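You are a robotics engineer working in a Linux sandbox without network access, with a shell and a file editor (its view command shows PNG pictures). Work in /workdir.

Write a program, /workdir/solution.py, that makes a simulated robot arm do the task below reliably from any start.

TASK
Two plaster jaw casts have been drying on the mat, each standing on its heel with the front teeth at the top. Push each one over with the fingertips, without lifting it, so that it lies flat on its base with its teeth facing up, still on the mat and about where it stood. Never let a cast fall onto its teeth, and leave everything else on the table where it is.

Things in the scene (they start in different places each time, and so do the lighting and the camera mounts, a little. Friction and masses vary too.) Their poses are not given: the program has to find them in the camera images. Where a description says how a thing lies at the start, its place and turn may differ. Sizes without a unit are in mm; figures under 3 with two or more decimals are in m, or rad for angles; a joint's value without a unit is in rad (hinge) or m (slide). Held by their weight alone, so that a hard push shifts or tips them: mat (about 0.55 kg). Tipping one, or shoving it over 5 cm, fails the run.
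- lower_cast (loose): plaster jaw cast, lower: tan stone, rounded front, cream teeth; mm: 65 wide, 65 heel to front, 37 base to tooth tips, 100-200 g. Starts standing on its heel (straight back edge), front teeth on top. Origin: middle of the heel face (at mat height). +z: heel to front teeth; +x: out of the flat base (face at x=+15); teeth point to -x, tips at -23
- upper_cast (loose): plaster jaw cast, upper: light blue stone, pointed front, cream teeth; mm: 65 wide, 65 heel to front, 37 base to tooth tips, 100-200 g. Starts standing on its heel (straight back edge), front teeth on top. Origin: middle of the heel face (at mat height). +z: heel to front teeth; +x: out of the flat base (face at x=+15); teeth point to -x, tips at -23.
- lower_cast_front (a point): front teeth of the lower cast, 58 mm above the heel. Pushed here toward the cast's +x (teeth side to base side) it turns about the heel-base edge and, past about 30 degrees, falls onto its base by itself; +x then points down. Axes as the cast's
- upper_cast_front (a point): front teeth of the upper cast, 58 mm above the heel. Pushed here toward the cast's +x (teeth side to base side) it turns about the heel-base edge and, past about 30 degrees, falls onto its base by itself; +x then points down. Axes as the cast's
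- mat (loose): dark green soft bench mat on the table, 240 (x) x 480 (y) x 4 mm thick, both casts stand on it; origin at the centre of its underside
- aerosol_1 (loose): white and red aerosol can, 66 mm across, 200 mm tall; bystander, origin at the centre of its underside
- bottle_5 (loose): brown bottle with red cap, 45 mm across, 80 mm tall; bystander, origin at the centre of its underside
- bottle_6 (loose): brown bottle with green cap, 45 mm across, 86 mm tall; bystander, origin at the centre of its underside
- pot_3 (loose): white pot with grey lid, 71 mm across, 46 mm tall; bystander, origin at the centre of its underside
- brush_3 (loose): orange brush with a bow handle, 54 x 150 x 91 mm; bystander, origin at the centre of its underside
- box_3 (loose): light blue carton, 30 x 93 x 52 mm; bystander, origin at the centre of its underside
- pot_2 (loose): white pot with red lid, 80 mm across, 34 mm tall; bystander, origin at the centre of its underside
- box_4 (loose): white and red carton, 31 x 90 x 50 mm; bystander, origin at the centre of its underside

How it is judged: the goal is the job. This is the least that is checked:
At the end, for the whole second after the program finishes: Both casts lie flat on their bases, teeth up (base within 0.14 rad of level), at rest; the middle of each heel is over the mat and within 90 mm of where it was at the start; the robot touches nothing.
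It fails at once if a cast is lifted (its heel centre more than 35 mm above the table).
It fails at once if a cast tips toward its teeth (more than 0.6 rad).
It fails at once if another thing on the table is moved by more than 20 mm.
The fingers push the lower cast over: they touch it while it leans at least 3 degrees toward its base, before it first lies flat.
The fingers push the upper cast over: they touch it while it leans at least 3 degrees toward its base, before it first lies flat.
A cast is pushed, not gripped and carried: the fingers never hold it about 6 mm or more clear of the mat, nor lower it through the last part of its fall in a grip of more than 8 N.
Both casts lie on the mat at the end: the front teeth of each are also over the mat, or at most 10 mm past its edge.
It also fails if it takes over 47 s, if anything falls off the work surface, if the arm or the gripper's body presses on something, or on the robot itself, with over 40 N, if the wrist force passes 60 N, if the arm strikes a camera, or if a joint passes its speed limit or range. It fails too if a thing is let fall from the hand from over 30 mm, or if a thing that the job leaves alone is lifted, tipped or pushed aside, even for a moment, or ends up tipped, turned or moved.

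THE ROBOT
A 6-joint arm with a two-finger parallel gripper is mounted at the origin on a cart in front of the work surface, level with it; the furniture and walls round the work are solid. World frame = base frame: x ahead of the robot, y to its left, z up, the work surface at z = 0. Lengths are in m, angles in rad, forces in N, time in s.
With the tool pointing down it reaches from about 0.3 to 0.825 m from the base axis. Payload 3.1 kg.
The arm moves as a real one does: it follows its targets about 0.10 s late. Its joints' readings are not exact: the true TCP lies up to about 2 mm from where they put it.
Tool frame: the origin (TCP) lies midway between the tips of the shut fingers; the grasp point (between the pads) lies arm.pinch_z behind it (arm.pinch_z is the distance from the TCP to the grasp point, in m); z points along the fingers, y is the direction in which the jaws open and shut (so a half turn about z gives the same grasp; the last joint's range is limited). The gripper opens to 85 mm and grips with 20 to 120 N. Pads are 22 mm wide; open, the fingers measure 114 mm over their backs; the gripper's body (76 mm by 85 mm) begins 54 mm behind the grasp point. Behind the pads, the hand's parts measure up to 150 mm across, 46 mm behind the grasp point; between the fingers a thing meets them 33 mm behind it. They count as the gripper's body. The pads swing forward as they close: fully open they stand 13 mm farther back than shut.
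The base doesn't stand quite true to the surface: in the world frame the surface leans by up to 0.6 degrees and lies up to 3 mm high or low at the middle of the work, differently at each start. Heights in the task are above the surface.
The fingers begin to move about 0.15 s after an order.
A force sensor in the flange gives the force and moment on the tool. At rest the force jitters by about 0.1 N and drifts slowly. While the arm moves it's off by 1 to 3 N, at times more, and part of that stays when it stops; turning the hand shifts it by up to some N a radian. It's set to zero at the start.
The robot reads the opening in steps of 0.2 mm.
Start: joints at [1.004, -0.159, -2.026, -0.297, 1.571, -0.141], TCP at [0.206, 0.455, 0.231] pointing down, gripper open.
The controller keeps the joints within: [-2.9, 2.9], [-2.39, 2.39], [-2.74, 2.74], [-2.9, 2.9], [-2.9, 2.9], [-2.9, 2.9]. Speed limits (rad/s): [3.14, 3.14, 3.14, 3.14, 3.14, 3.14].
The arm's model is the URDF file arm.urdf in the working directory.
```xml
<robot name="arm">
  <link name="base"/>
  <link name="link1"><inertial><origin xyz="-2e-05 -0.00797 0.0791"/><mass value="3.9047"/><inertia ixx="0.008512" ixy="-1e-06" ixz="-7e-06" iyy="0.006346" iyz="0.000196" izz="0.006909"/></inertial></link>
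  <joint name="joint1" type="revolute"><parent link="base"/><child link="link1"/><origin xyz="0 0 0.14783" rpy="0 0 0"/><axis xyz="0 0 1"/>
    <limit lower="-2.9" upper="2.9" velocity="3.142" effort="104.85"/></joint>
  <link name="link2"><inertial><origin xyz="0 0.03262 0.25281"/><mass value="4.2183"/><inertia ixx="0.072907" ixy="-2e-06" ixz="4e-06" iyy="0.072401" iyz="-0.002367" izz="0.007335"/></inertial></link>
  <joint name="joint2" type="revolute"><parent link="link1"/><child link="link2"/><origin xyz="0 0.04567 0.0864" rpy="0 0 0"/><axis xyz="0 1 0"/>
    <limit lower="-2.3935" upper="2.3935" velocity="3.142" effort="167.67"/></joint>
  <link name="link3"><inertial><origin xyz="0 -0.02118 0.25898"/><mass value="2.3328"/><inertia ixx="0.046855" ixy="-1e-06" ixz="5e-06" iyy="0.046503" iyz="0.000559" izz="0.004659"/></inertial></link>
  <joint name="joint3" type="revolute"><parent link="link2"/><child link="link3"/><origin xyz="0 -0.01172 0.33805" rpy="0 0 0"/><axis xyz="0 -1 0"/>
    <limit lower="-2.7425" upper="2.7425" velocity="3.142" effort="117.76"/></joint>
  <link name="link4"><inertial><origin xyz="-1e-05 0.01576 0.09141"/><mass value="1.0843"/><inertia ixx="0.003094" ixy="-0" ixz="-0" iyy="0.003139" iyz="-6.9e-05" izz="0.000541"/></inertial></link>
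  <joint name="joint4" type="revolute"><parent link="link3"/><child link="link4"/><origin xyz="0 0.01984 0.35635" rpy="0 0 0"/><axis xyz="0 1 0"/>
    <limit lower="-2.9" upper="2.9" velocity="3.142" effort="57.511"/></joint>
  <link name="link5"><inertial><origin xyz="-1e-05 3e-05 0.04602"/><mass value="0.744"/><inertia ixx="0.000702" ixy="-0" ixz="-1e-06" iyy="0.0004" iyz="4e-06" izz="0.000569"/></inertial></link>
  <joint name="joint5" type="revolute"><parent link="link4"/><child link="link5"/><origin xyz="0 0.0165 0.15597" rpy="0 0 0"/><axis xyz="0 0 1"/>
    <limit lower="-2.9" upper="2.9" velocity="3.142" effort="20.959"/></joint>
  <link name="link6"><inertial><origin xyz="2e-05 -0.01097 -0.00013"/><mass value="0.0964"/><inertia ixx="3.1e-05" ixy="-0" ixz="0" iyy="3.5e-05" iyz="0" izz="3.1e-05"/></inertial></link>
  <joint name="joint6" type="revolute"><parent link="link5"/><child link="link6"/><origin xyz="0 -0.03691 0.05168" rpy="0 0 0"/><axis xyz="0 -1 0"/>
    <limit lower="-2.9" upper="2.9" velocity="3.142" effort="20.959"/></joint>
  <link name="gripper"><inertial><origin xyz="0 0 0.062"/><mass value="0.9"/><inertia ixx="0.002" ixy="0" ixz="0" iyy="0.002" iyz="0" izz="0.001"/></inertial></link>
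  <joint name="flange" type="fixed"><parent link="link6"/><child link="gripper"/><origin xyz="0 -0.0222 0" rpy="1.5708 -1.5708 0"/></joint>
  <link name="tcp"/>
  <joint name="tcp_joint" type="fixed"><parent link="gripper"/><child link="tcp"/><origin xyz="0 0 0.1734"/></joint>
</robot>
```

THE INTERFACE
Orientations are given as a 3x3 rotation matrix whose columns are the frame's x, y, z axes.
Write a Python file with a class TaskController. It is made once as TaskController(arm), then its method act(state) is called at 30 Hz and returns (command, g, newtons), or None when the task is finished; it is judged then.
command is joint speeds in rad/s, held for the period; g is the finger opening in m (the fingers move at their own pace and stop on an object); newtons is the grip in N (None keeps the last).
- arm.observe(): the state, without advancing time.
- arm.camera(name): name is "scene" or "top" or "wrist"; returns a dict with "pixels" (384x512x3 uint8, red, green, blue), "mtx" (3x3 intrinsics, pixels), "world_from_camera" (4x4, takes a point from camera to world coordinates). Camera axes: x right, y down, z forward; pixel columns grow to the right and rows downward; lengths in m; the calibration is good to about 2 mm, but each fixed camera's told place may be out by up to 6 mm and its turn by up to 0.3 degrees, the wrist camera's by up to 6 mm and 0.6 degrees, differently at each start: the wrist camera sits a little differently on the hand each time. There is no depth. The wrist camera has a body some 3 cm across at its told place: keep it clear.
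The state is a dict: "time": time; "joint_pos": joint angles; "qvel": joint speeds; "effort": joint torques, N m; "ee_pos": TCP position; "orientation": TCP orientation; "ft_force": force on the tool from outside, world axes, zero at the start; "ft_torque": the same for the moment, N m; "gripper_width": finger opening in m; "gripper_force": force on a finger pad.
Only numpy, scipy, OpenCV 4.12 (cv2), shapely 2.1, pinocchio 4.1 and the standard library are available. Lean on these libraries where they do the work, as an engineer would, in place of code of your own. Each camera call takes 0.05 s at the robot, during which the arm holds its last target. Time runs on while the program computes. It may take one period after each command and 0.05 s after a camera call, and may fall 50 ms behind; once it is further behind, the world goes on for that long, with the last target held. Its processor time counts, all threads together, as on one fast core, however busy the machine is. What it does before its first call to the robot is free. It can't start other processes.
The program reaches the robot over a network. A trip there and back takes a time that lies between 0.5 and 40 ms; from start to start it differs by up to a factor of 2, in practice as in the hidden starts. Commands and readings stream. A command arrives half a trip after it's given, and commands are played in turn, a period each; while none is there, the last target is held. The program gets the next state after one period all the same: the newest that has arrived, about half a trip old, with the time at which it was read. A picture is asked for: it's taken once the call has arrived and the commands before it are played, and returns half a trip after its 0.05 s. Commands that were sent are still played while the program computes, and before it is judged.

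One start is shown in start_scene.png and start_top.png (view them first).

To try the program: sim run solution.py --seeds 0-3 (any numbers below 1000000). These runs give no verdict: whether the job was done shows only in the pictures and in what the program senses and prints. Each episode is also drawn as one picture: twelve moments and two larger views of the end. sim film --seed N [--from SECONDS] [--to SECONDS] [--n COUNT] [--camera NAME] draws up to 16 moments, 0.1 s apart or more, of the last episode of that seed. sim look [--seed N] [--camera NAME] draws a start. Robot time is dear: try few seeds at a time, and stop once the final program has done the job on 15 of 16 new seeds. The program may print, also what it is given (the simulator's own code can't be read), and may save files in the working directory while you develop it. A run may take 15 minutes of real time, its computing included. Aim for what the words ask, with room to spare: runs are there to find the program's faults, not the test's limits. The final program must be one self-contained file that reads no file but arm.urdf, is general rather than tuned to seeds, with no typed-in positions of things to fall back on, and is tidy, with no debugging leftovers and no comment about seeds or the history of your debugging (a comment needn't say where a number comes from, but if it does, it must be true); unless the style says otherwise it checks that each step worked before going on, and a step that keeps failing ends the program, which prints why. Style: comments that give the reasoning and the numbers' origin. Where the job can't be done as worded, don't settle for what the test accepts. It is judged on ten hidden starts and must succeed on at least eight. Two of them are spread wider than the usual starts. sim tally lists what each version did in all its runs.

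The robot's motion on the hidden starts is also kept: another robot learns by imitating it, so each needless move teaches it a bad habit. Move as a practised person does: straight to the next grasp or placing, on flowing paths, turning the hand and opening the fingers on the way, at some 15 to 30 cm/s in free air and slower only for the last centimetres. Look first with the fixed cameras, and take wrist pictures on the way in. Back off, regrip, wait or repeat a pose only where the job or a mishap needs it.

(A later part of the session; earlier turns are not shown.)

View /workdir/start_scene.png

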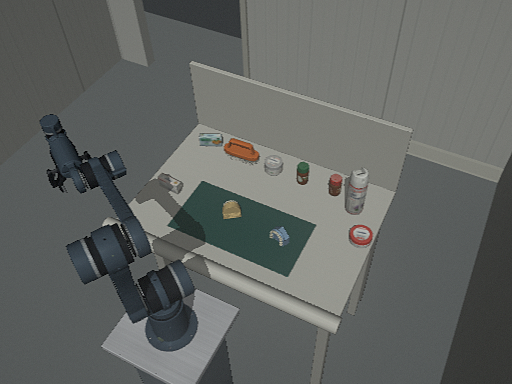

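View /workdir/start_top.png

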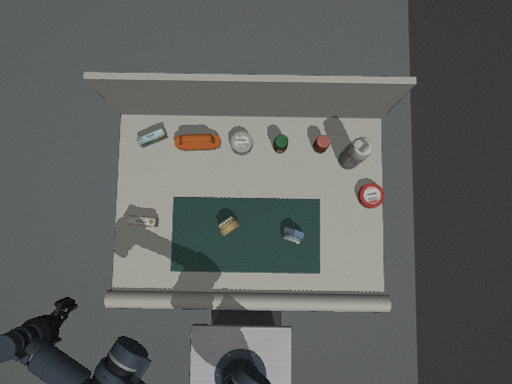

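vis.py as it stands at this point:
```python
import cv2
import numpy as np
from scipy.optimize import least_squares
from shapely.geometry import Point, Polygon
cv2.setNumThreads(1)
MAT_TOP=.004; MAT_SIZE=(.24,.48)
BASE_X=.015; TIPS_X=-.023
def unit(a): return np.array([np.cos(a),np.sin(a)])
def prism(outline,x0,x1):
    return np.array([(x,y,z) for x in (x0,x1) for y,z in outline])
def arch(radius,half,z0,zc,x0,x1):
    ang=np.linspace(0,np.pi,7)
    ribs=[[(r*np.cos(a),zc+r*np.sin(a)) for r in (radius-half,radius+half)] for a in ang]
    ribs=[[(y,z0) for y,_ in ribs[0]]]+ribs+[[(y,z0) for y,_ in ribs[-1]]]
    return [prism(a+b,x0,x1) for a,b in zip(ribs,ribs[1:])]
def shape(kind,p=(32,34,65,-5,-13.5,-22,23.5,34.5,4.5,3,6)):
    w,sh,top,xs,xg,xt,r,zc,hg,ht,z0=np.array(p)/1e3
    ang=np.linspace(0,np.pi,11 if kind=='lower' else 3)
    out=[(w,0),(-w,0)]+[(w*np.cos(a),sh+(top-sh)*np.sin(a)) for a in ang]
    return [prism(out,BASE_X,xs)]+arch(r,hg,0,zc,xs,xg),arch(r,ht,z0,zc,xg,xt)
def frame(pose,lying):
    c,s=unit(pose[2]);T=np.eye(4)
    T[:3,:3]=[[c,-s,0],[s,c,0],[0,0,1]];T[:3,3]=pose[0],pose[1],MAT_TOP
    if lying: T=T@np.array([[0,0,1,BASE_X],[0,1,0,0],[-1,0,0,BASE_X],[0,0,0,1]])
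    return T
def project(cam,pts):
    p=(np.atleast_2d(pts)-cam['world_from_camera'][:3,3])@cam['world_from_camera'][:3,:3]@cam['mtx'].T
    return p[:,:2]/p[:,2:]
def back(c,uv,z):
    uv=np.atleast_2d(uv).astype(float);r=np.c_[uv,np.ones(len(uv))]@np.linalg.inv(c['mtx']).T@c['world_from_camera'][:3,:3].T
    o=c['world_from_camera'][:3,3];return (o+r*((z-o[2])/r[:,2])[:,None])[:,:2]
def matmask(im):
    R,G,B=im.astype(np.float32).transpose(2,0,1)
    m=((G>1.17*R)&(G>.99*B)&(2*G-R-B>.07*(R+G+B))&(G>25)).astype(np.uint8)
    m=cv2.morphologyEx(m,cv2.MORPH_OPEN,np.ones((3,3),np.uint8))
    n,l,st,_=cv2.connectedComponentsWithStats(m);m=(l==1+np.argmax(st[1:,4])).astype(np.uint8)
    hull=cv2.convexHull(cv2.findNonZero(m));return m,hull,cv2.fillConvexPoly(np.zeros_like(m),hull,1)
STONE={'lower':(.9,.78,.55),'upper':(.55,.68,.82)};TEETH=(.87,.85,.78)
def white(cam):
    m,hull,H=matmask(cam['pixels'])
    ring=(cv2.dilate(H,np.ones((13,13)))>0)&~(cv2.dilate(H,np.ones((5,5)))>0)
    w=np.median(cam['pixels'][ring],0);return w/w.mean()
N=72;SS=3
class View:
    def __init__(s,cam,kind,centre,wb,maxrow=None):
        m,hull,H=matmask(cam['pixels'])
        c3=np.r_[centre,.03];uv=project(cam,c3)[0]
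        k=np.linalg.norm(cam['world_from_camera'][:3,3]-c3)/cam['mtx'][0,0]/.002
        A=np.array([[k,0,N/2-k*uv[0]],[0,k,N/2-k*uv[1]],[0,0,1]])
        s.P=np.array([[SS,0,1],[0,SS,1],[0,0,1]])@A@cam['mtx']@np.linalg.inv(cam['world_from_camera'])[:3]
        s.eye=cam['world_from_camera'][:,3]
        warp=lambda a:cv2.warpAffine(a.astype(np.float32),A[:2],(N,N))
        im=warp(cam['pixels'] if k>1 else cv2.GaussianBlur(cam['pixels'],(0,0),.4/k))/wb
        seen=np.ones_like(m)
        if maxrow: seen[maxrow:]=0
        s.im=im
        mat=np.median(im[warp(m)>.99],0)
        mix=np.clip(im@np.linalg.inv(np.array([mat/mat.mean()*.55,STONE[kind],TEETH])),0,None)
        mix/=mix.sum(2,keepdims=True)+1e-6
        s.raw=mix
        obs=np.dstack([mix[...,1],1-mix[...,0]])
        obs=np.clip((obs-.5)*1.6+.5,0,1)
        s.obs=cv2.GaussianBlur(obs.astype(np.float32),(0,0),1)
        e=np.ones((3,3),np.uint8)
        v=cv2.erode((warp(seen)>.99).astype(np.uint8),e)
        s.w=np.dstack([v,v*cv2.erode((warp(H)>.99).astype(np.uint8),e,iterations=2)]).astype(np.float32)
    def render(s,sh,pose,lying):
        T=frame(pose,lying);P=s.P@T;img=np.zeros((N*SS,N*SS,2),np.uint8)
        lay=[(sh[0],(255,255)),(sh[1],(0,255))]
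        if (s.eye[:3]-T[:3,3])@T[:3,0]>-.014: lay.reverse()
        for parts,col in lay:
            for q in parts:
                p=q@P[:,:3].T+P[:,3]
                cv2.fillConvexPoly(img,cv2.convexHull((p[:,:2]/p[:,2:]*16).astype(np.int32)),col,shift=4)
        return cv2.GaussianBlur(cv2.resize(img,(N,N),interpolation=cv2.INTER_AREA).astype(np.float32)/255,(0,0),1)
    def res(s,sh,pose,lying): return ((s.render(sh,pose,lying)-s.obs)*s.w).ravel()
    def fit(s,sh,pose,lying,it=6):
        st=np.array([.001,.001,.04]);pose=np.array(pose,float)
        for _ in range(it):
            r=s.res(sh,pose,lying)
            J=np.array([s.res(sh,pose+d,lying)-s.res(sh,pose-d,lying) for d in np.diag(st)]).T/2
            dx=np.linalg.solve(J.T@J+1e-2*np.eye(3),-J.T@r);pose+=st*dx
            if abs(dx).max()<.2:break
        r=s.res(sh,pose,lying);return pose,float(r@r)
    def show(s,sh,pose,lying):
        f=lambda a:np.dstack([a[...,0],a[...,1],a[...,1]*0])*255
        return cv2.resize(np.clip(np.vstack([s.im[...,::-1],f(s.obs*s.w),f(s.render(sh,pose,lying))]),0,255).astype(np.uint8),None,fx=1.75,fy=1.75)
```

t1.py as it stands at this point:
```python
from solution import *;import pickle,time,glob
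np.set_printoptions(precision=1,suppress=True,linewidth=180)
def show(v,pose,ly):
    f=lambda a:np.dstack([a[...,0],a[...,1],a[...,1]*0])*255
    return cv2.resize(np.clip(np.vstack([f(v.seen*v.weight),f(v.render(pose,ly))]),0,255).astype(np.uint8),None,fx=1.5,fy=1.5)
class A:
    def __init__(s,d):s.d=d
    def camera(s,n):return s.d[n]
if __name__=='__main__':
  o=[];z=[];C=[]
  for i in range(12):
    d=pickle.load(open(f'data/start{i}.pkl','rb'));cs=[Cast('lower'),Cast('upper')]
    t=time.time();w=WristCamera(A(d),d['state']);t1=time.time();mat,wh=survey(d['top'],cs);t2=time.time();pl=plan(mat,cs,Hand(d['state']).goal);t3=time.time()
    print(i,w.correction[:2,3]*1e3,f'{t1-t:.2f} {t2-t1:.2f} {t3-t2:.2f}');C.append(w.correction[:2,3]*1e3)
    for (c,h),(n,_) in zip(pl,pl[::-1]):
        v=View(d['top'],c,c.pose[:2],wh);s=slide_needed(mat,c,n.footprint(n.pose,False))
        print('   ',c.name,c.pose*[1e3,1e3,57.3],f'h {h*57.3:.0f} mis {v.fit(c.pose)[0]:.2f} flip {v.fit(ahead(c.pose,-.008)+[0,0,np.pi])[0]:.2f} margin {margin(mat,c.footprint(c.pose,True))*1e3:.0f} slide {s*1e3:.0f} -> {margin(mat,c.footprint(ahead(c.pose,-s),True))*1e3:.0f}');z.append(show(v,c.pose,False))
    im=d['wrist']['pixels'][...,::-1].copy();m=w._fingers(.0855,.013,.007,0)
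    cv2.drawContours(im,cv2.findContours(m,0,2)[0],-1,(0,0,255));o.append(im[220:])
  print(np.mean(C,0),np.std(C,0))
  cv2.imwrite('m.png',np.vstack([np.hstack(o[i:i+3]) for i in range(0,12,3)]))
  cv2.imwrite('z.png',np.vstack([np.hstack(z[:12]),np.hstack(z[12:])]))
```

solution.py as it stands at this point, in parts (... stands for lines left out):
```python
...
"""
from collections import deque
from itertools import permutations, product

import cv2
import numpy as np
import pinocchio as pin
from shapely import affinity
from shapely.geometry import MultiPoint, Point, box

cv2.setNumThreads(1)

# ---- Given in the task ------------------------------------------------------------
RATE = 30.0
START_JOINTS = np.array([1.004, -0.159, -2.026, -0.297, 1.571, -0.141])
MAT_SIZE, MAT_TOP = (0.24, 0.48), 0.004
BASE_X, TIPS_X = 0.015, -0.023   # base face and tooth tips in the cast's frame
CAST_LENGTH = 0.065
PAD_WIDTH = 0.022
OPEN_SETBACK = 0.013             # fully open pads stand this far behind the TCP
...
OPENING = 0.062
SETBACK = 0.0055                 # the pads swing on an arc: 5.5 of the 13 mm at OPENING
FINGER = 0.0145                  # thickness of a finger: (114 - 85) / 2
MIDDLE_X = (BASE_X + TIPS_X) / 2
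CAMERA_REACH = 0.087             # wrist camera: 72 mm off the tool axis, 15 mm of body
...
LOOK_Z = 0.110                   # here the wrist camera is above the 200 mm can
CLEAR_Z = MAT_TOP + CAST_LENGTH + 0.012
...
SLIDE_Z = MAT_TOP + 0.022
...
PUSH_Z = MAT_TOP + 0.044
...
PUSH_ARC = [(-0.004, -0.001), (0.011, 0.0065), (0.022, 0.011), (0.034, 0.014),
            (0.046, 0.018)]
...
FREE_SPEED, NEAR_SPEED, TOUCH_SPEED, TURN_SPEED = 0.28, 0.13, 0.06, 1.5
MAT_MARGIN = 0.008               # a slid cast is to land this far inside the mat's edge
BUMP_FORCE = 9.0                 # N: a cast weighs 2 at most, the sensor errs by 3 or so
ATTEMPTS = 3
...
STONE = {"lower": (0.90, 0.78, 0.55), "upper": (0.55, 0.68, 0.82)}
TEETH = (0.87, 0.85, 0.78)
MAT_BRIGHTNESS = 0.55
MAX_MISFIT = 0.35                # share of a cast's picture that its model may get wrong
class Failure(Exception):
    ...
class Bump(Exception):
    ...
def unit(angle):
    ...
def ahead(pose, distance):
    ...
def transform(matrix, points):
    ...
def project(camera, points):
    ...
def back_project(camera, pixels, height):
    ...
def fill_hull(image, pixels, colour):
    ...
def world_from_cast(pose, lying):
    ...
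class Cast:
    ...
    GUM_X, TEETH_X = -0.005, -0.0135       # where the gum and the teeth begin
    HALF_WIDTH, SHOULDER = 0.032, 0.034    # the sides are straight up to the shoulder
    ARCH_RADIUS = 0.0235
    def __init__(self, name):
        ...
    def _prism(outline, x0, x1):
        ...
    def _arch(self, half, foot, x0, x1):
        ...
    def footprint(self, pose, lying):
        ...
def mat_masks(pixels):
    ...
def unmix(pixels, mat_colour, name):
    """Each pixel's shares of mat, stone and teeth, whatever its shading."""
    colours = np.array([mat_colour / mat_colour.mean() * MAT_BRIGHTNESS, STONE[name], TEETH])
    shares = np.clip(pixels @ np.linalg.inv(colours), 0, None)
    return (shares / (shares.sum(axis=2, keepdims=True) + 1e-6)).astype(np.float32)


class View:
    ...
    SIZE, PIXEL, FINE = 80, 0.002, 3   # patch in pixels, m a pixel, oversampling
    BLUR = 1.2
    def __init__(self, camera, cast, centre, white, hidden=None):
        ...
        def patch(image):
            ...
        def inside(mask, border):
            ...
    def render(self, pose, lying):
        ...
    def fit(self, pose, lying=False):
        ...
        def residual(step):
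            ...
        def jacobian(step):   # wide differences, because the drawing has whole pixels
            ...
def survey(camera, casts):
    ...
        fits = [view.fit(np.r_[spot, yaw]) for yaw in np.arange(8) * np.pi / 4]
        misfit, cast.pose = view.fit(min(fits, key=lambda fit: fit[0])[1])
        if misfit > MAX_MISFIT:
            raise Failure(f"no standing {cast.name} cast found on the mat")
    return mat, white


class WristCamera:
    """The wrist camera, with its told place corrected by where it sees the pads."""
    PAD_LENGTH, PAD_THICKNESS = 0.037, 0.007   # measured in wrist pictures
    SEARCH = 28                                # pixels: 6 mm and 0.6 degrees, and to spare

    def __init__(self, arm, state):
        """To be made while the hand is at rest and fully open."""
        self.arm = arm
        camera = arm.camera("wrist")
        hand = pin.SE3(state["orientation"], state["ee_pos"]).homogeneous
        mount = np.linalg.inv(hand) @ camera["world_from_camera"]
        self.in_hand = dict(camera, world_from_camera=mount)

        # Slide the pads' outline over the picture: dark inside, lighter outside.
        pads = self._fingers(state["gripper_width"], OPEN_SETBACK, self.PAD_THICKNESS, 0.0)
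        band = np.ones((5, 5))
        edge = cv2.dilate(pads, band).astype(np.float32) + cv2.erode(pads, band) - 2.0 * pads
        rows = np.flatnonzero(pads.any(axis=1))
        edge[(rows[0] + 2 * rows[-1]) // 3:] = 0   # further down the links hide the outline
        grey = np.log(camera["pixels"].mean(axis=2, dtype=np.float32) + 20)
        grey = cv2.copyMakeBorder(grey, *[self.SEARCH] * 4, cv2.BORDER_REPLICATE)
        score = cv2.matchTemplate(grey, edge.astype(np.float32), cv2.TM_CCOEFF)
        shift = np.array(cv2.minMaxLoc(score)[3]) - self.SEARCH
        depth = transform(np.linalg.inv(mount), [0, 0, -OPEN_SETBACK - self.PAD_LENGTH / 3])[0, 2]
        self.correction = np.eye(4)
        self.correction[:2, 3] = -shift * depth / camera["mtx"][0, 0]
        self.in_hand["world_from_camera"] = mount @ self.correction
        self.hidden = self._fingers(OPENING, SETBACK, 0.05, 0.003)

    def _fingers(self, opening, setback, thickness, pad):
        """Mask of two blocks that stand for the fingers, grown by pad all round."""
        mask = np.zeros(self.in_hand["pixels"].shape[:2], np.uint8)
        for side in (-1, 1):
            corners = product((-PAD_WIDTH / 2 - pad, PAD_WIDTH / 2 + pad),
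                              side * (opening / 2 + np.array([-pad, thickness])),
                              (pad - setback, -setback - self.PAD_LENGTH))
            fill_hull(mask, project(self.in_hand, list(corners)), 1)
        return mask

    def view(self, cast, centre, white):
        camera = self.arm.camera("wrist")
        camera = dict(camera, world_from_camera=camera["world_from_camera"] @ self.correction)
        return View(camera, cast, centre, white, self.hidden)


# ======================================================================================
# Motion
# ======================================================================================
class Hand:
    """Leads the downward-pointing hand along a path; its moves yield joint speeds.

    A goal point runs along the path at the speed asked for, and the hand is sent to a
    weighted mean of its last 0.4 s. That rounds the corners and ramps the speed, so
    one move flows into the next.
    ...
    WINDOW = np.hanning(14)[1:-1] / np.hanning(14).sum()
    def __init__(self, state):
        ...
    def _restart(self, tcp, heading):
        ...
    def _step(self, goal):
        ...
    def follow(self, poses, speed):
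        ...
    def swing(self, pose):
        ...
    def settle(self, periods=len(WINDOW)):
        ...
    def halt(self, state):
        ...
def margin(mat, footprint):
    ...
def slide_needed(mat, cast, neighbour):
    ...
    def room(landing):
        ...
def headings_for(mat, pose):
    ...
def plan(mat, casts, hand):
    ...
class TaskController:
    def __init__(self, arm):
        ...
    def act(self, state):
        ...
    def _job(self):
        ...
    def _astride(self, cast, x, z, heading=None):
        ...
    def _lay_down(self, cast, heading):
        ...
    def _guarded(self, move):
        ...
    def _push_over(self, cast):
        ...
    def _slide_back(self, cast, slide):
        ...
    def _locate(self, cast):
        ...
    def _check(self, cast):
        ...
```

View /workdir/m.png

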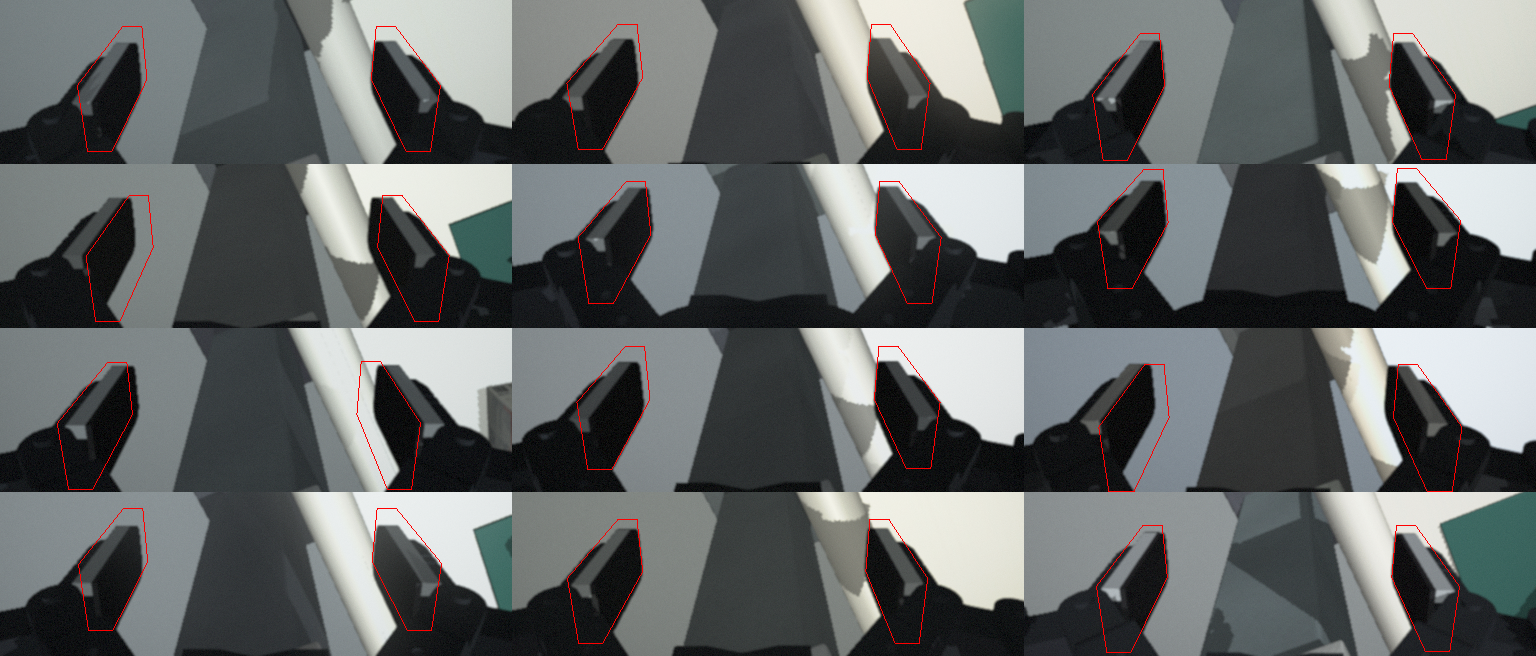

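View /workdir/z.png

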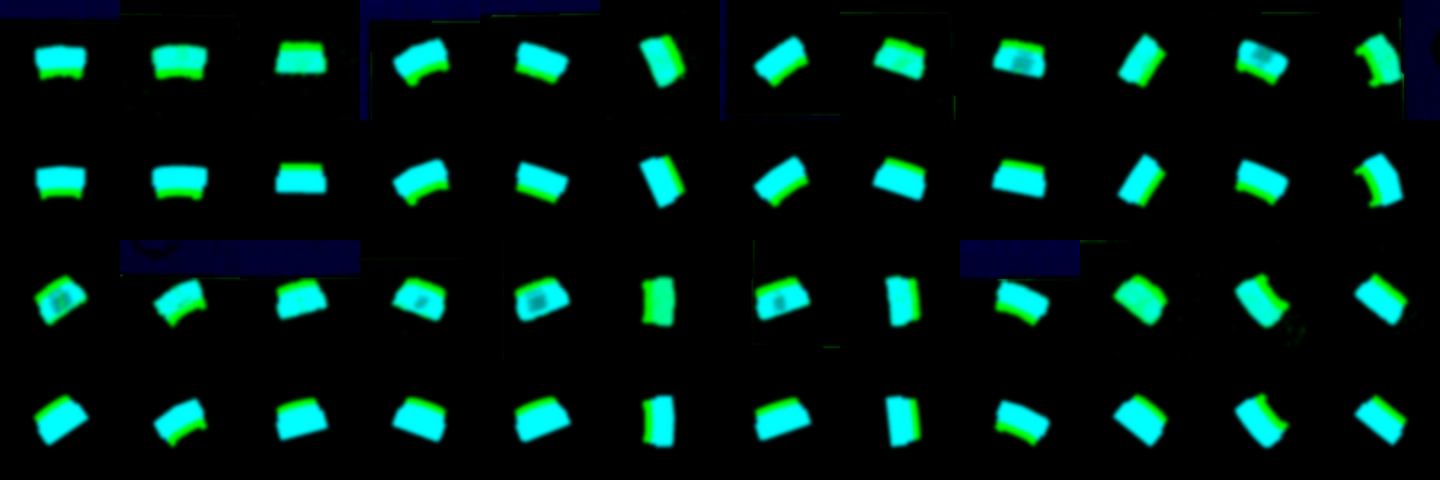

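```bash
cd /workdir; cat > t2.py <<'E'
from solution import *;import pickle
from scipy.optimize import minimize
D=[pickle.load(open(f'data/start{i}.pkl','rb')) for i in range(12)]
d=D[0];st=d['state'];mount=np.linalg.inv(pin.SE3(st['orientation'],st['ee_pos']).homogeneous)@d['wrist']['world_from_camera'];cam=dict(d['wrist'],world_from_camera=mount)
im=d['wrist']['pixels'][240:384,40:470,::-1]
im=(255*(im/255)**.55).astype(np.uint8);cv2.imwrite('z.png',cv2.resize(im,None,fx=3.5,fy=3.5,interpolation=cv2.INTER_CUBIC))
def onplane(u,v,y):
    r=mount[:3,:3]@np.linalg.inv(cam['mtx'])@[u,v,1];o=mount[:3,3]+mount[:3,:3]@[-.003,0,0];return np.round((o+r*(y-o[1])/r[1])*1e3,1)
for u,v,y in[(138,263,-1),(141,308,-1),(116,368,-1),(373,262,1),(371,307,1),(399,368,1)]:print(onplane(u,v,y*.0427))
E
python3 t2.py
```

View /workdir/z.png

```text
[  4.3 -42.7 -16.8]
[-13.4 -42.7 -18.4]
[-16.  -42.7 -45.5]
[  3.4  42.7 -14.6]
[-13.9  42.7 -17.1]
[-14.2  42.7 -47.6]
```

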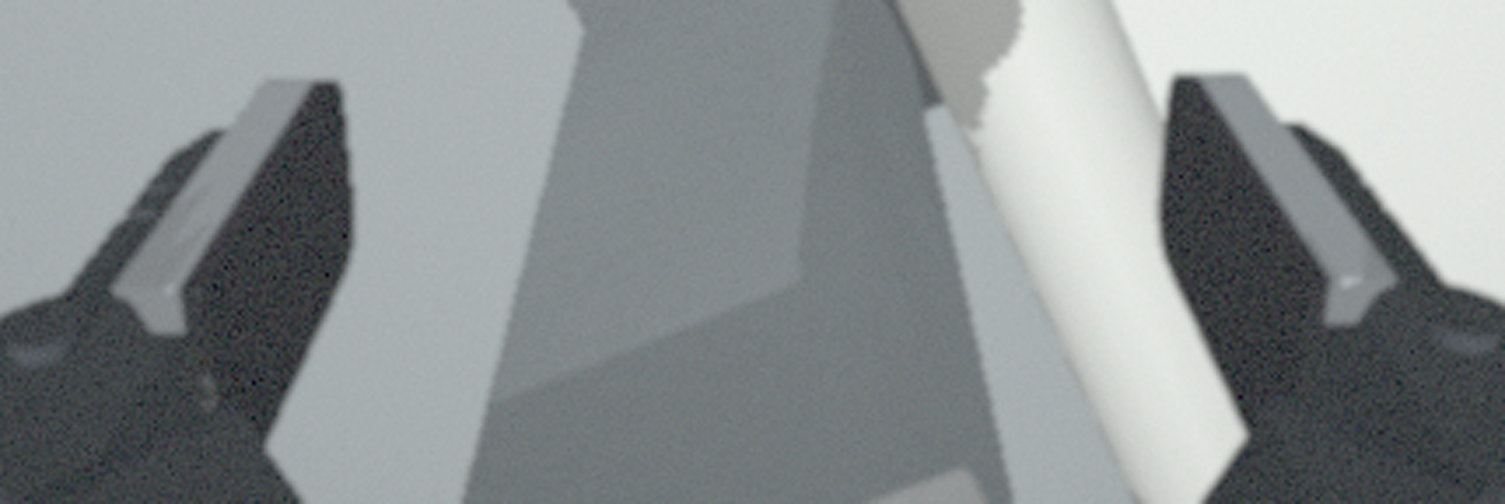

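```bash
cd /workdir; python3 - <<'E'
s=open('solution.py').read()
a=s.index('class WristCamera:');b=s.index('    def view(self, cast, centre, white)')
s=s[:a]+'''class WristCamera:
    """The wrist camera, with its told place corrected by where it sees the pads."""
    PAD_LENGTH, PAD_THICKNESS, TIP_WIDTH = 0.037, 0.007, 0.018   # measured in its pictures
    SEARCH = 30   # pixels: what 6 mm and 0.6 degrees come to at the pads, and some to spare

    def __init__(self, arm, state):
        """To be made while the hand is at rest and fully open."""
        self.arm = arm
        camera = arm.camera("wrist")
        hand = pin.SE3(state["orientation"], state["ee_pos"]).homogeneous
        mount = np.linalg.inv(hand) @ camera["world_from_camera"]
        told = dict(camera, world_from_camera=mount)
        grey = np.log(camera["pixels"].mean(axis=2, dtype=np.float32) + 20)
        grey = cv2.copyMakeBorder(grey, *[self.SEARCH] * 4, cv2.BORDER_REPLICATE)

        # Slide each pad's outline over the picture: dark inside, lighter outside.
        tips, pixels, band = [], [], np.ones((5, 5))
        for side in (-1, 1):
            pad = self._finger(told, side, state["gripper_width"], OPEN_SETBACK, self.PAD_THICKNESS)
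            edge = cv2.dilate(pad, band).astype(np.float32) + cv2.erode(pad, band) - 2 * pad
            tips.append([0, side * state["gripper_width"] / 2, -OPEN_SETBACK])
            column, row = project(told, tips[-1])[0].astype(int)
            # Only the tip and the inner edge stand free; elsewhere links lie behind.
            rows, columns = np.indices(edge.shape)
            edge[(side * (columns - column) > 20) | (rows > row + 60)] = 0
            score = cv2.matchTemplate(grey, edge, cv2.TM_CCOEFF)
            pixels.append(project(told, tips[-1])[0] + cv2.minMaxLoc(score)[3] - self.SEARCH)

        def moved(offset):
            return dict(camera, world_from_camera=mount @ pin.SE3(np.eye(3), offset).homogeneous)

        offset = least_squares(lambda o: (project(moved(o), tips) - pixels).ravel(), np.zeros(3)).x
        if np.abs(offset).max() > 0.012:   # beyond the stated error, so a false match
            offset = np.zeros(3)
        self.correction = pin.SE3(np.eye(3), offset).homogeneous
        self.hidden = sum(self._finger(moved(offset), side, OPENING, SETBACK, 0.05, grow=0.003)
                          for side in (-1, 1))

    def _finger(self, camera, side, opening, setback, thickness, grow=0.0):
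        """Mask of a block that stands for one finger; the camera's pose is in the hand."""
        ends = ((self.TIP_WIDTH, grow - setback), (PAD_WIDTH, -setback - self.PAD_LENGTH))
        corners = [(x * (width / 2 + grow), side * (opening / 2 + y), z)
                   for width, z in ends for x in (-1, 1) for y in (-grow, thickness)]
        mask = np.zeros(camera["pixels"].shape[:2], np.uint8)
        fill_hull(mask, project(camera, corners), 1)
        return mask

'''+s[b:]
s=s.replace("from shapely import affinity","from scipy.optimize import least_squares\nfrom shapely import affinity")
s=s.replace('''    shares = np.clip(pixels @ np.linalg.inv(colours), 0, None)
''','''    shares = np.clip(pixels @ np.linalg.inv(colours), 0, None)
    # A yellow highlight on tan stone would pass for part mat, but it is not green.
    r, g = pixels[..., 0], pixels[..., 1]
    shares[..., 0] *= np.clip(0.5 + (g - r) / (g + r + 1) / 0.04, 0, 1)
''')
open('solution.py','w').write(s)
s=open('t1.py').read()
s=s.replace("[:2,3]*1e3","[:3,3]*1e3").replace("m=w._fingers(.0855,.013,.007,0)","st=d['state'];cam=dict(d['wrist'],world_from_camera=np.linalg.inv(pin.SE3(st['orientation'],st['ee_pos']).homogeneous)@d['wrist']['world_from_camera']@w.correction);m=sum(w._finger(cam,k,.0855,.013,.007) for k in(-1,1))")
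open('t1.py','w').write(s)
E
python3 t1.py
```

View /workdir/m.png

```text
0 [-2.8 -5.7  3.1] 0.02 0.31 0.02
    upper [575.2 -43.5   1.1] h 91 mis 0.05 flip 0.19 margin -20 slide 30 -> 10
    lower [ 564.5 -290.3  358.2] h 88 mis 0.02 flip 0.15 margin -8 slide 18 -> 10
1 [ 3.2 -4.6  2.5] 0.02 0.32 0.01
    lower [453.8  47.9 178.2] h 88 mis 0.03 flip 0.16 margin 24 slide 0 -> 24
    upper [532.6 229.6  25.1] h 115 mis 0.08 flip 0.22 margin -15 slide 26 -> 9
2 [-1.7 -6.   0.6] 0.02 0.29 0.01
    upper [497.3  41.3 339.6] h 70 mis 0.04 flip 0.18 margin -7 slide 18 -> 10
    lower [ 440.6 -123.8  112.8] h 23 mis 0.02 flip 0.18 margin 65 slide 0 -> 65
3 [-1.  -2.3  4.3] 0.02 0.31 0.00
    upper [409.9 148.   35.6] h -54 mis 0.02 flip 0.16 margin 20 slide 0 -> 20
    lower [ 501.  -175.5  160.7] h -109 mis 0.04 flip 0.16 margin 55 slide 0 -> 55
4 [-0.9  0.3 -1.9] 0.02 0.30 0.00
    lower [ 478.7 -223.   166.5] h 76 mis 0.01 flip 0.16 margin 4 slide 0 -> 4
    upper [525.7 -39.5  54.8] h -35 mis 0.01 flip 0.16 margin 55 slide 0 -> 55
5 [-2.3  3.   1.3] 0.02 0.31 0.02
    lower [576.   27.5 -24.2] h 66 mis 0.01 flip 0.15 margin -2 slide 14 -> 10
    upper [ 544.  -317.8  293. ] h 23 mis 0.09 flip 0.25 margin -34 slide 46 -> 8
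6 [-2.7 -3.7  6.1] 0.02 0.32 0.01
    lower [541.3  80.1 216. ] h 126 mis 0.03 flip 0.14 margin 26 slide 0 -> 26
    upper [644.  -36.6  30.5] h 121 mis 0.07 flip 0.21 margin -30 slide 46 -> 10
7 [ 0.6 -2.5  3.7] 0.02 0.31 0.00
    upper [607.2  30.1 194.1] h 104 mis 0.08 flip 0.24 margin 45 slide 0 -> 45
    lower [ 579.7 -194.7  158.9] h 69 mis 0.01 flip 0.14 margin 69 slide 0 -> 69
8 [ 1.2 -3.7  3.1] 0.02 0.32 0.00
    lower [535.4 190.  200.3] h 110 mis 0.01 flip 0.15 margin 22 slide 0 -> 22
    upper [ 566.  -126.5  268.8] h -1 mis 0.10 flip 0.23 margin 25 slide 0 -> 25
9 [-3.2 -2.8  3.1] 0.02 0.30 0.02
    lower [429.  205.4 200.2] h -70 mis 0.00 flip 0.16 margin -13 slide 26 -> 11
    upper [480.  -91.7  96.7] h 7 mis 0.01 flip 0.16 margin 78 slide 0 -> 78
10 [ 2.8 -4.7 -0.6] 0.02 0.30 0.01
    upper [639.6 108.  335.9] h -114 mis 0.09 flip 0.21 margin -36 slide 50 -> 10
    lower [ 586.7 -183.2  139. ] h -131 mis 0.05 flip 0.14 margin 76 slide 0 -> 76
11 [-2.6 -6.1 -1.3] 0.02 0.30 0.00
    lower [404.3 174.5 129.4] h 39 mis 0.01 flip 0.16 margin 38 slide 0 -> 38
    upper [439.9  16.7 142.4] h 52 mis 0.01 flip 0.16 margin 74 slide 0 -> 74
[-0.8 -3.2  2. ] [2.1 2.6 2.3]
```

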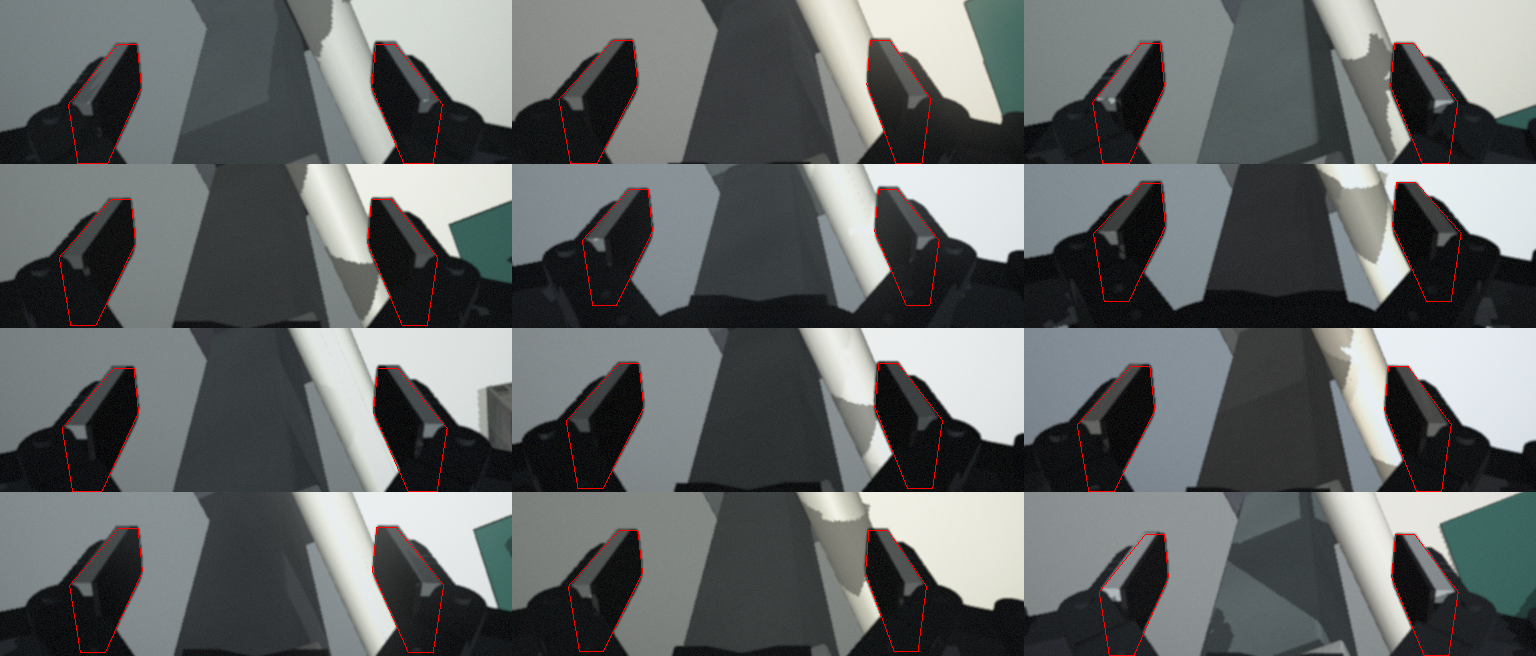

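```bash
cd /workdir; mkdir -p logs; cat > dbg_tail.py <<'E'

import pickle, time as _t
_Base=TaskController; _fit=View.fit; _LOG=dict(fits=[],pics=[],st=[])
def _f(s,pose,lying=False):
    r=_fit(s,pose,lying)
    if s.eye[2]<.6:
        _LOG['fits'].append((s.seen*s.weight,s.render(r[1],lying)))
        print(f"  fit t={_LOG['st'][-1][0]['time']:.2f} {s.cast.name} lying={lying} mis={r[0]:.2f} pose={np.round(r[1]*[1e3,1e3,57.3],1)} along/side={np.round(1e3*np.array([unit(pose[2]),unit(pose[2]+np.pi/2)])@(r[1]-pose)[:2],1)} dyaw={(r[1]-pose)[2]*57.3:.1f}") if r[0]<.12 or abs(pose[2]-s.cast.pose[2])<1 and (lying or not _LOG.get('ly')) else _LOG.setdefault('alt',[]).append(round(float(r[0]),2))
        _LOG['ly']=lying
    return r
View.fit=_f
class _Arm:
    def __init__(s,a): s.a=a
    def camera(s,n):
        c=s.a.camera(n);_LOG['pics'].append((n,c));return c
class TaskController(_Base):
    def __init__(s,arm): super().__init__(_Arm(arm))
    def act(s,st):
        _LOG['st'].append((st,None if s.hand is None else s.hand.WINDOW@np.array(s.hand.trail)))
        r=super().act(st)
        if r is None:
            k=int(abs(_LOG['pics'][1][1]['world_from_camera'][0,3])*1e6)
            print('log',k,'alt',_LOG.get('alt'),'corr',np.round(s.wrist.correction[:3,3]*1e3,1))
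            pickle.dump(_LOG,open(f'logs/{k}.pkl','wb'))
        return r
E
cat solution.py dbg_tail.py > dbg.py; sim run dbg.py --seeds 5,10
```

```text
seed 5: ran (13.2 s, 0.29 s of it while the program computed)
  peaks (forces smoothed over 0.04 s; joint_speed as a share of its limit): {'wrist_N': 4.04, 'joint_speed': 0.23}
  printed:
      fit t=2.60 lower lying=False mis=0.00 pose=[577.   27.8 336.6] along/side=[0.8 0.5] dyaw=0.8
    The hand met resistance at the lower cast; backing off.
      fit t=2.85 lower lying=True mis=0.33 pose=[543.1  41.4 332.7] along/side=[-36.5  -0.9] dyaw=-3.9
      fit t=2.85 lower lying=False mis=0.03 pose=[577.4  27.7 337.1] along/side=[0.3 0.1] dyaw=0.5
    The lower cast still stands.
      fit t=4.67 lower lying=False mis=0.02 pose=[564.2  34.3 338. ] along/side=[-0.6  0.9] dyaw=0.9
      fit t=4.67 lower lying=False mis=0.11 pose=[562.3  35.7 516.3] along/side=[-5.  -1.5] dyaw=-0.8
      fit t=6.16 lower lying=True mis=0.06 pose=[567.7  33.3 335.8] along/side=[3.6 0.4] dyaw=-2.2
    The lower cast lies flat, 7 mm inside the mat's edge.
      fit t=7.61 upper lying=False mis=0.02 pose=[ 547.5 -319.4  293.8] along/side=[2.6 1.7] dyaw=1.0
      fit t=9.99 upper lying=False mis=0.10 pose=[ 528.2 -269.9  289.8] along/side=[-3.1  2.2] dyaw=-3.9
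      fit t=11.44 upper lying=True mis=0.08 pose=[ 530.8 -278.8  294. ] along/side=[ 9.3 -0.6] dyaw=4.2
    The upper cast lies flat, 5 mm inside the mat's edge.
    Both casts lie on their bases.
    log 418496 alt [0.12, 0.85, 0.13, 0.19, inf] corr [-2.3  3.   1.3]
seed 10: ran (11.98 s, 0.31 s of it while the program computed)
  peaks (forces smoothed over 0.04 s; joint_speed as a share of its limit): {'wrist_N': 4.19, 'joint_speed': 0.38}
  printed:
      fit t=2.92 upper lying=False mis=0.01 pose=[639.4 104.8 -24. ] along/side=[ 0.9 -3. ] dyaw=0.1
      fit t=2.92 upper lying=False mis=0.10 pose=[640.4 104.3 155.4] along/side=[-10.   3.] dyaw=-0.4
      fit t=5.30 upper lying=False mis=0.02 pose=[591.3 131.3 -19. ] along/side=[-4.8  4.6] dyaw=5.0
      fit t=6.79 upper lying=True mis=0.07 pose=[599.3 126.7 -24.7] along/side=[ 9.1 -1.8] dyaw=-5.7
    The upper cast lies flat, 4 mm inside the mat's edge.
      fit t=8.11 lower lying=False mis=0.00 pose=[ 587.  -186.7  139.4] along/side=[-0.8 -0.2] dyaw=0.6
      fit t=10.22 lower lying=True mis=0.01 pose=[ 586.1 -186.1  138.6] along/side=[1.  0.2] dyaw=-0.8
    The lower cast lies flat, 77 mm inside the mat's edge.
    Both casts lie on their bases.
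    log 440380 alt [0.13, inf, 0.16, 0.69] corr [ 3.  -4.6 -1.3]
seed 5 drawn, picture: /workdir/pics/film_15_5.png
seed 10 drawn, picture: /workdir/pics/film_15_10.png
2 run
```

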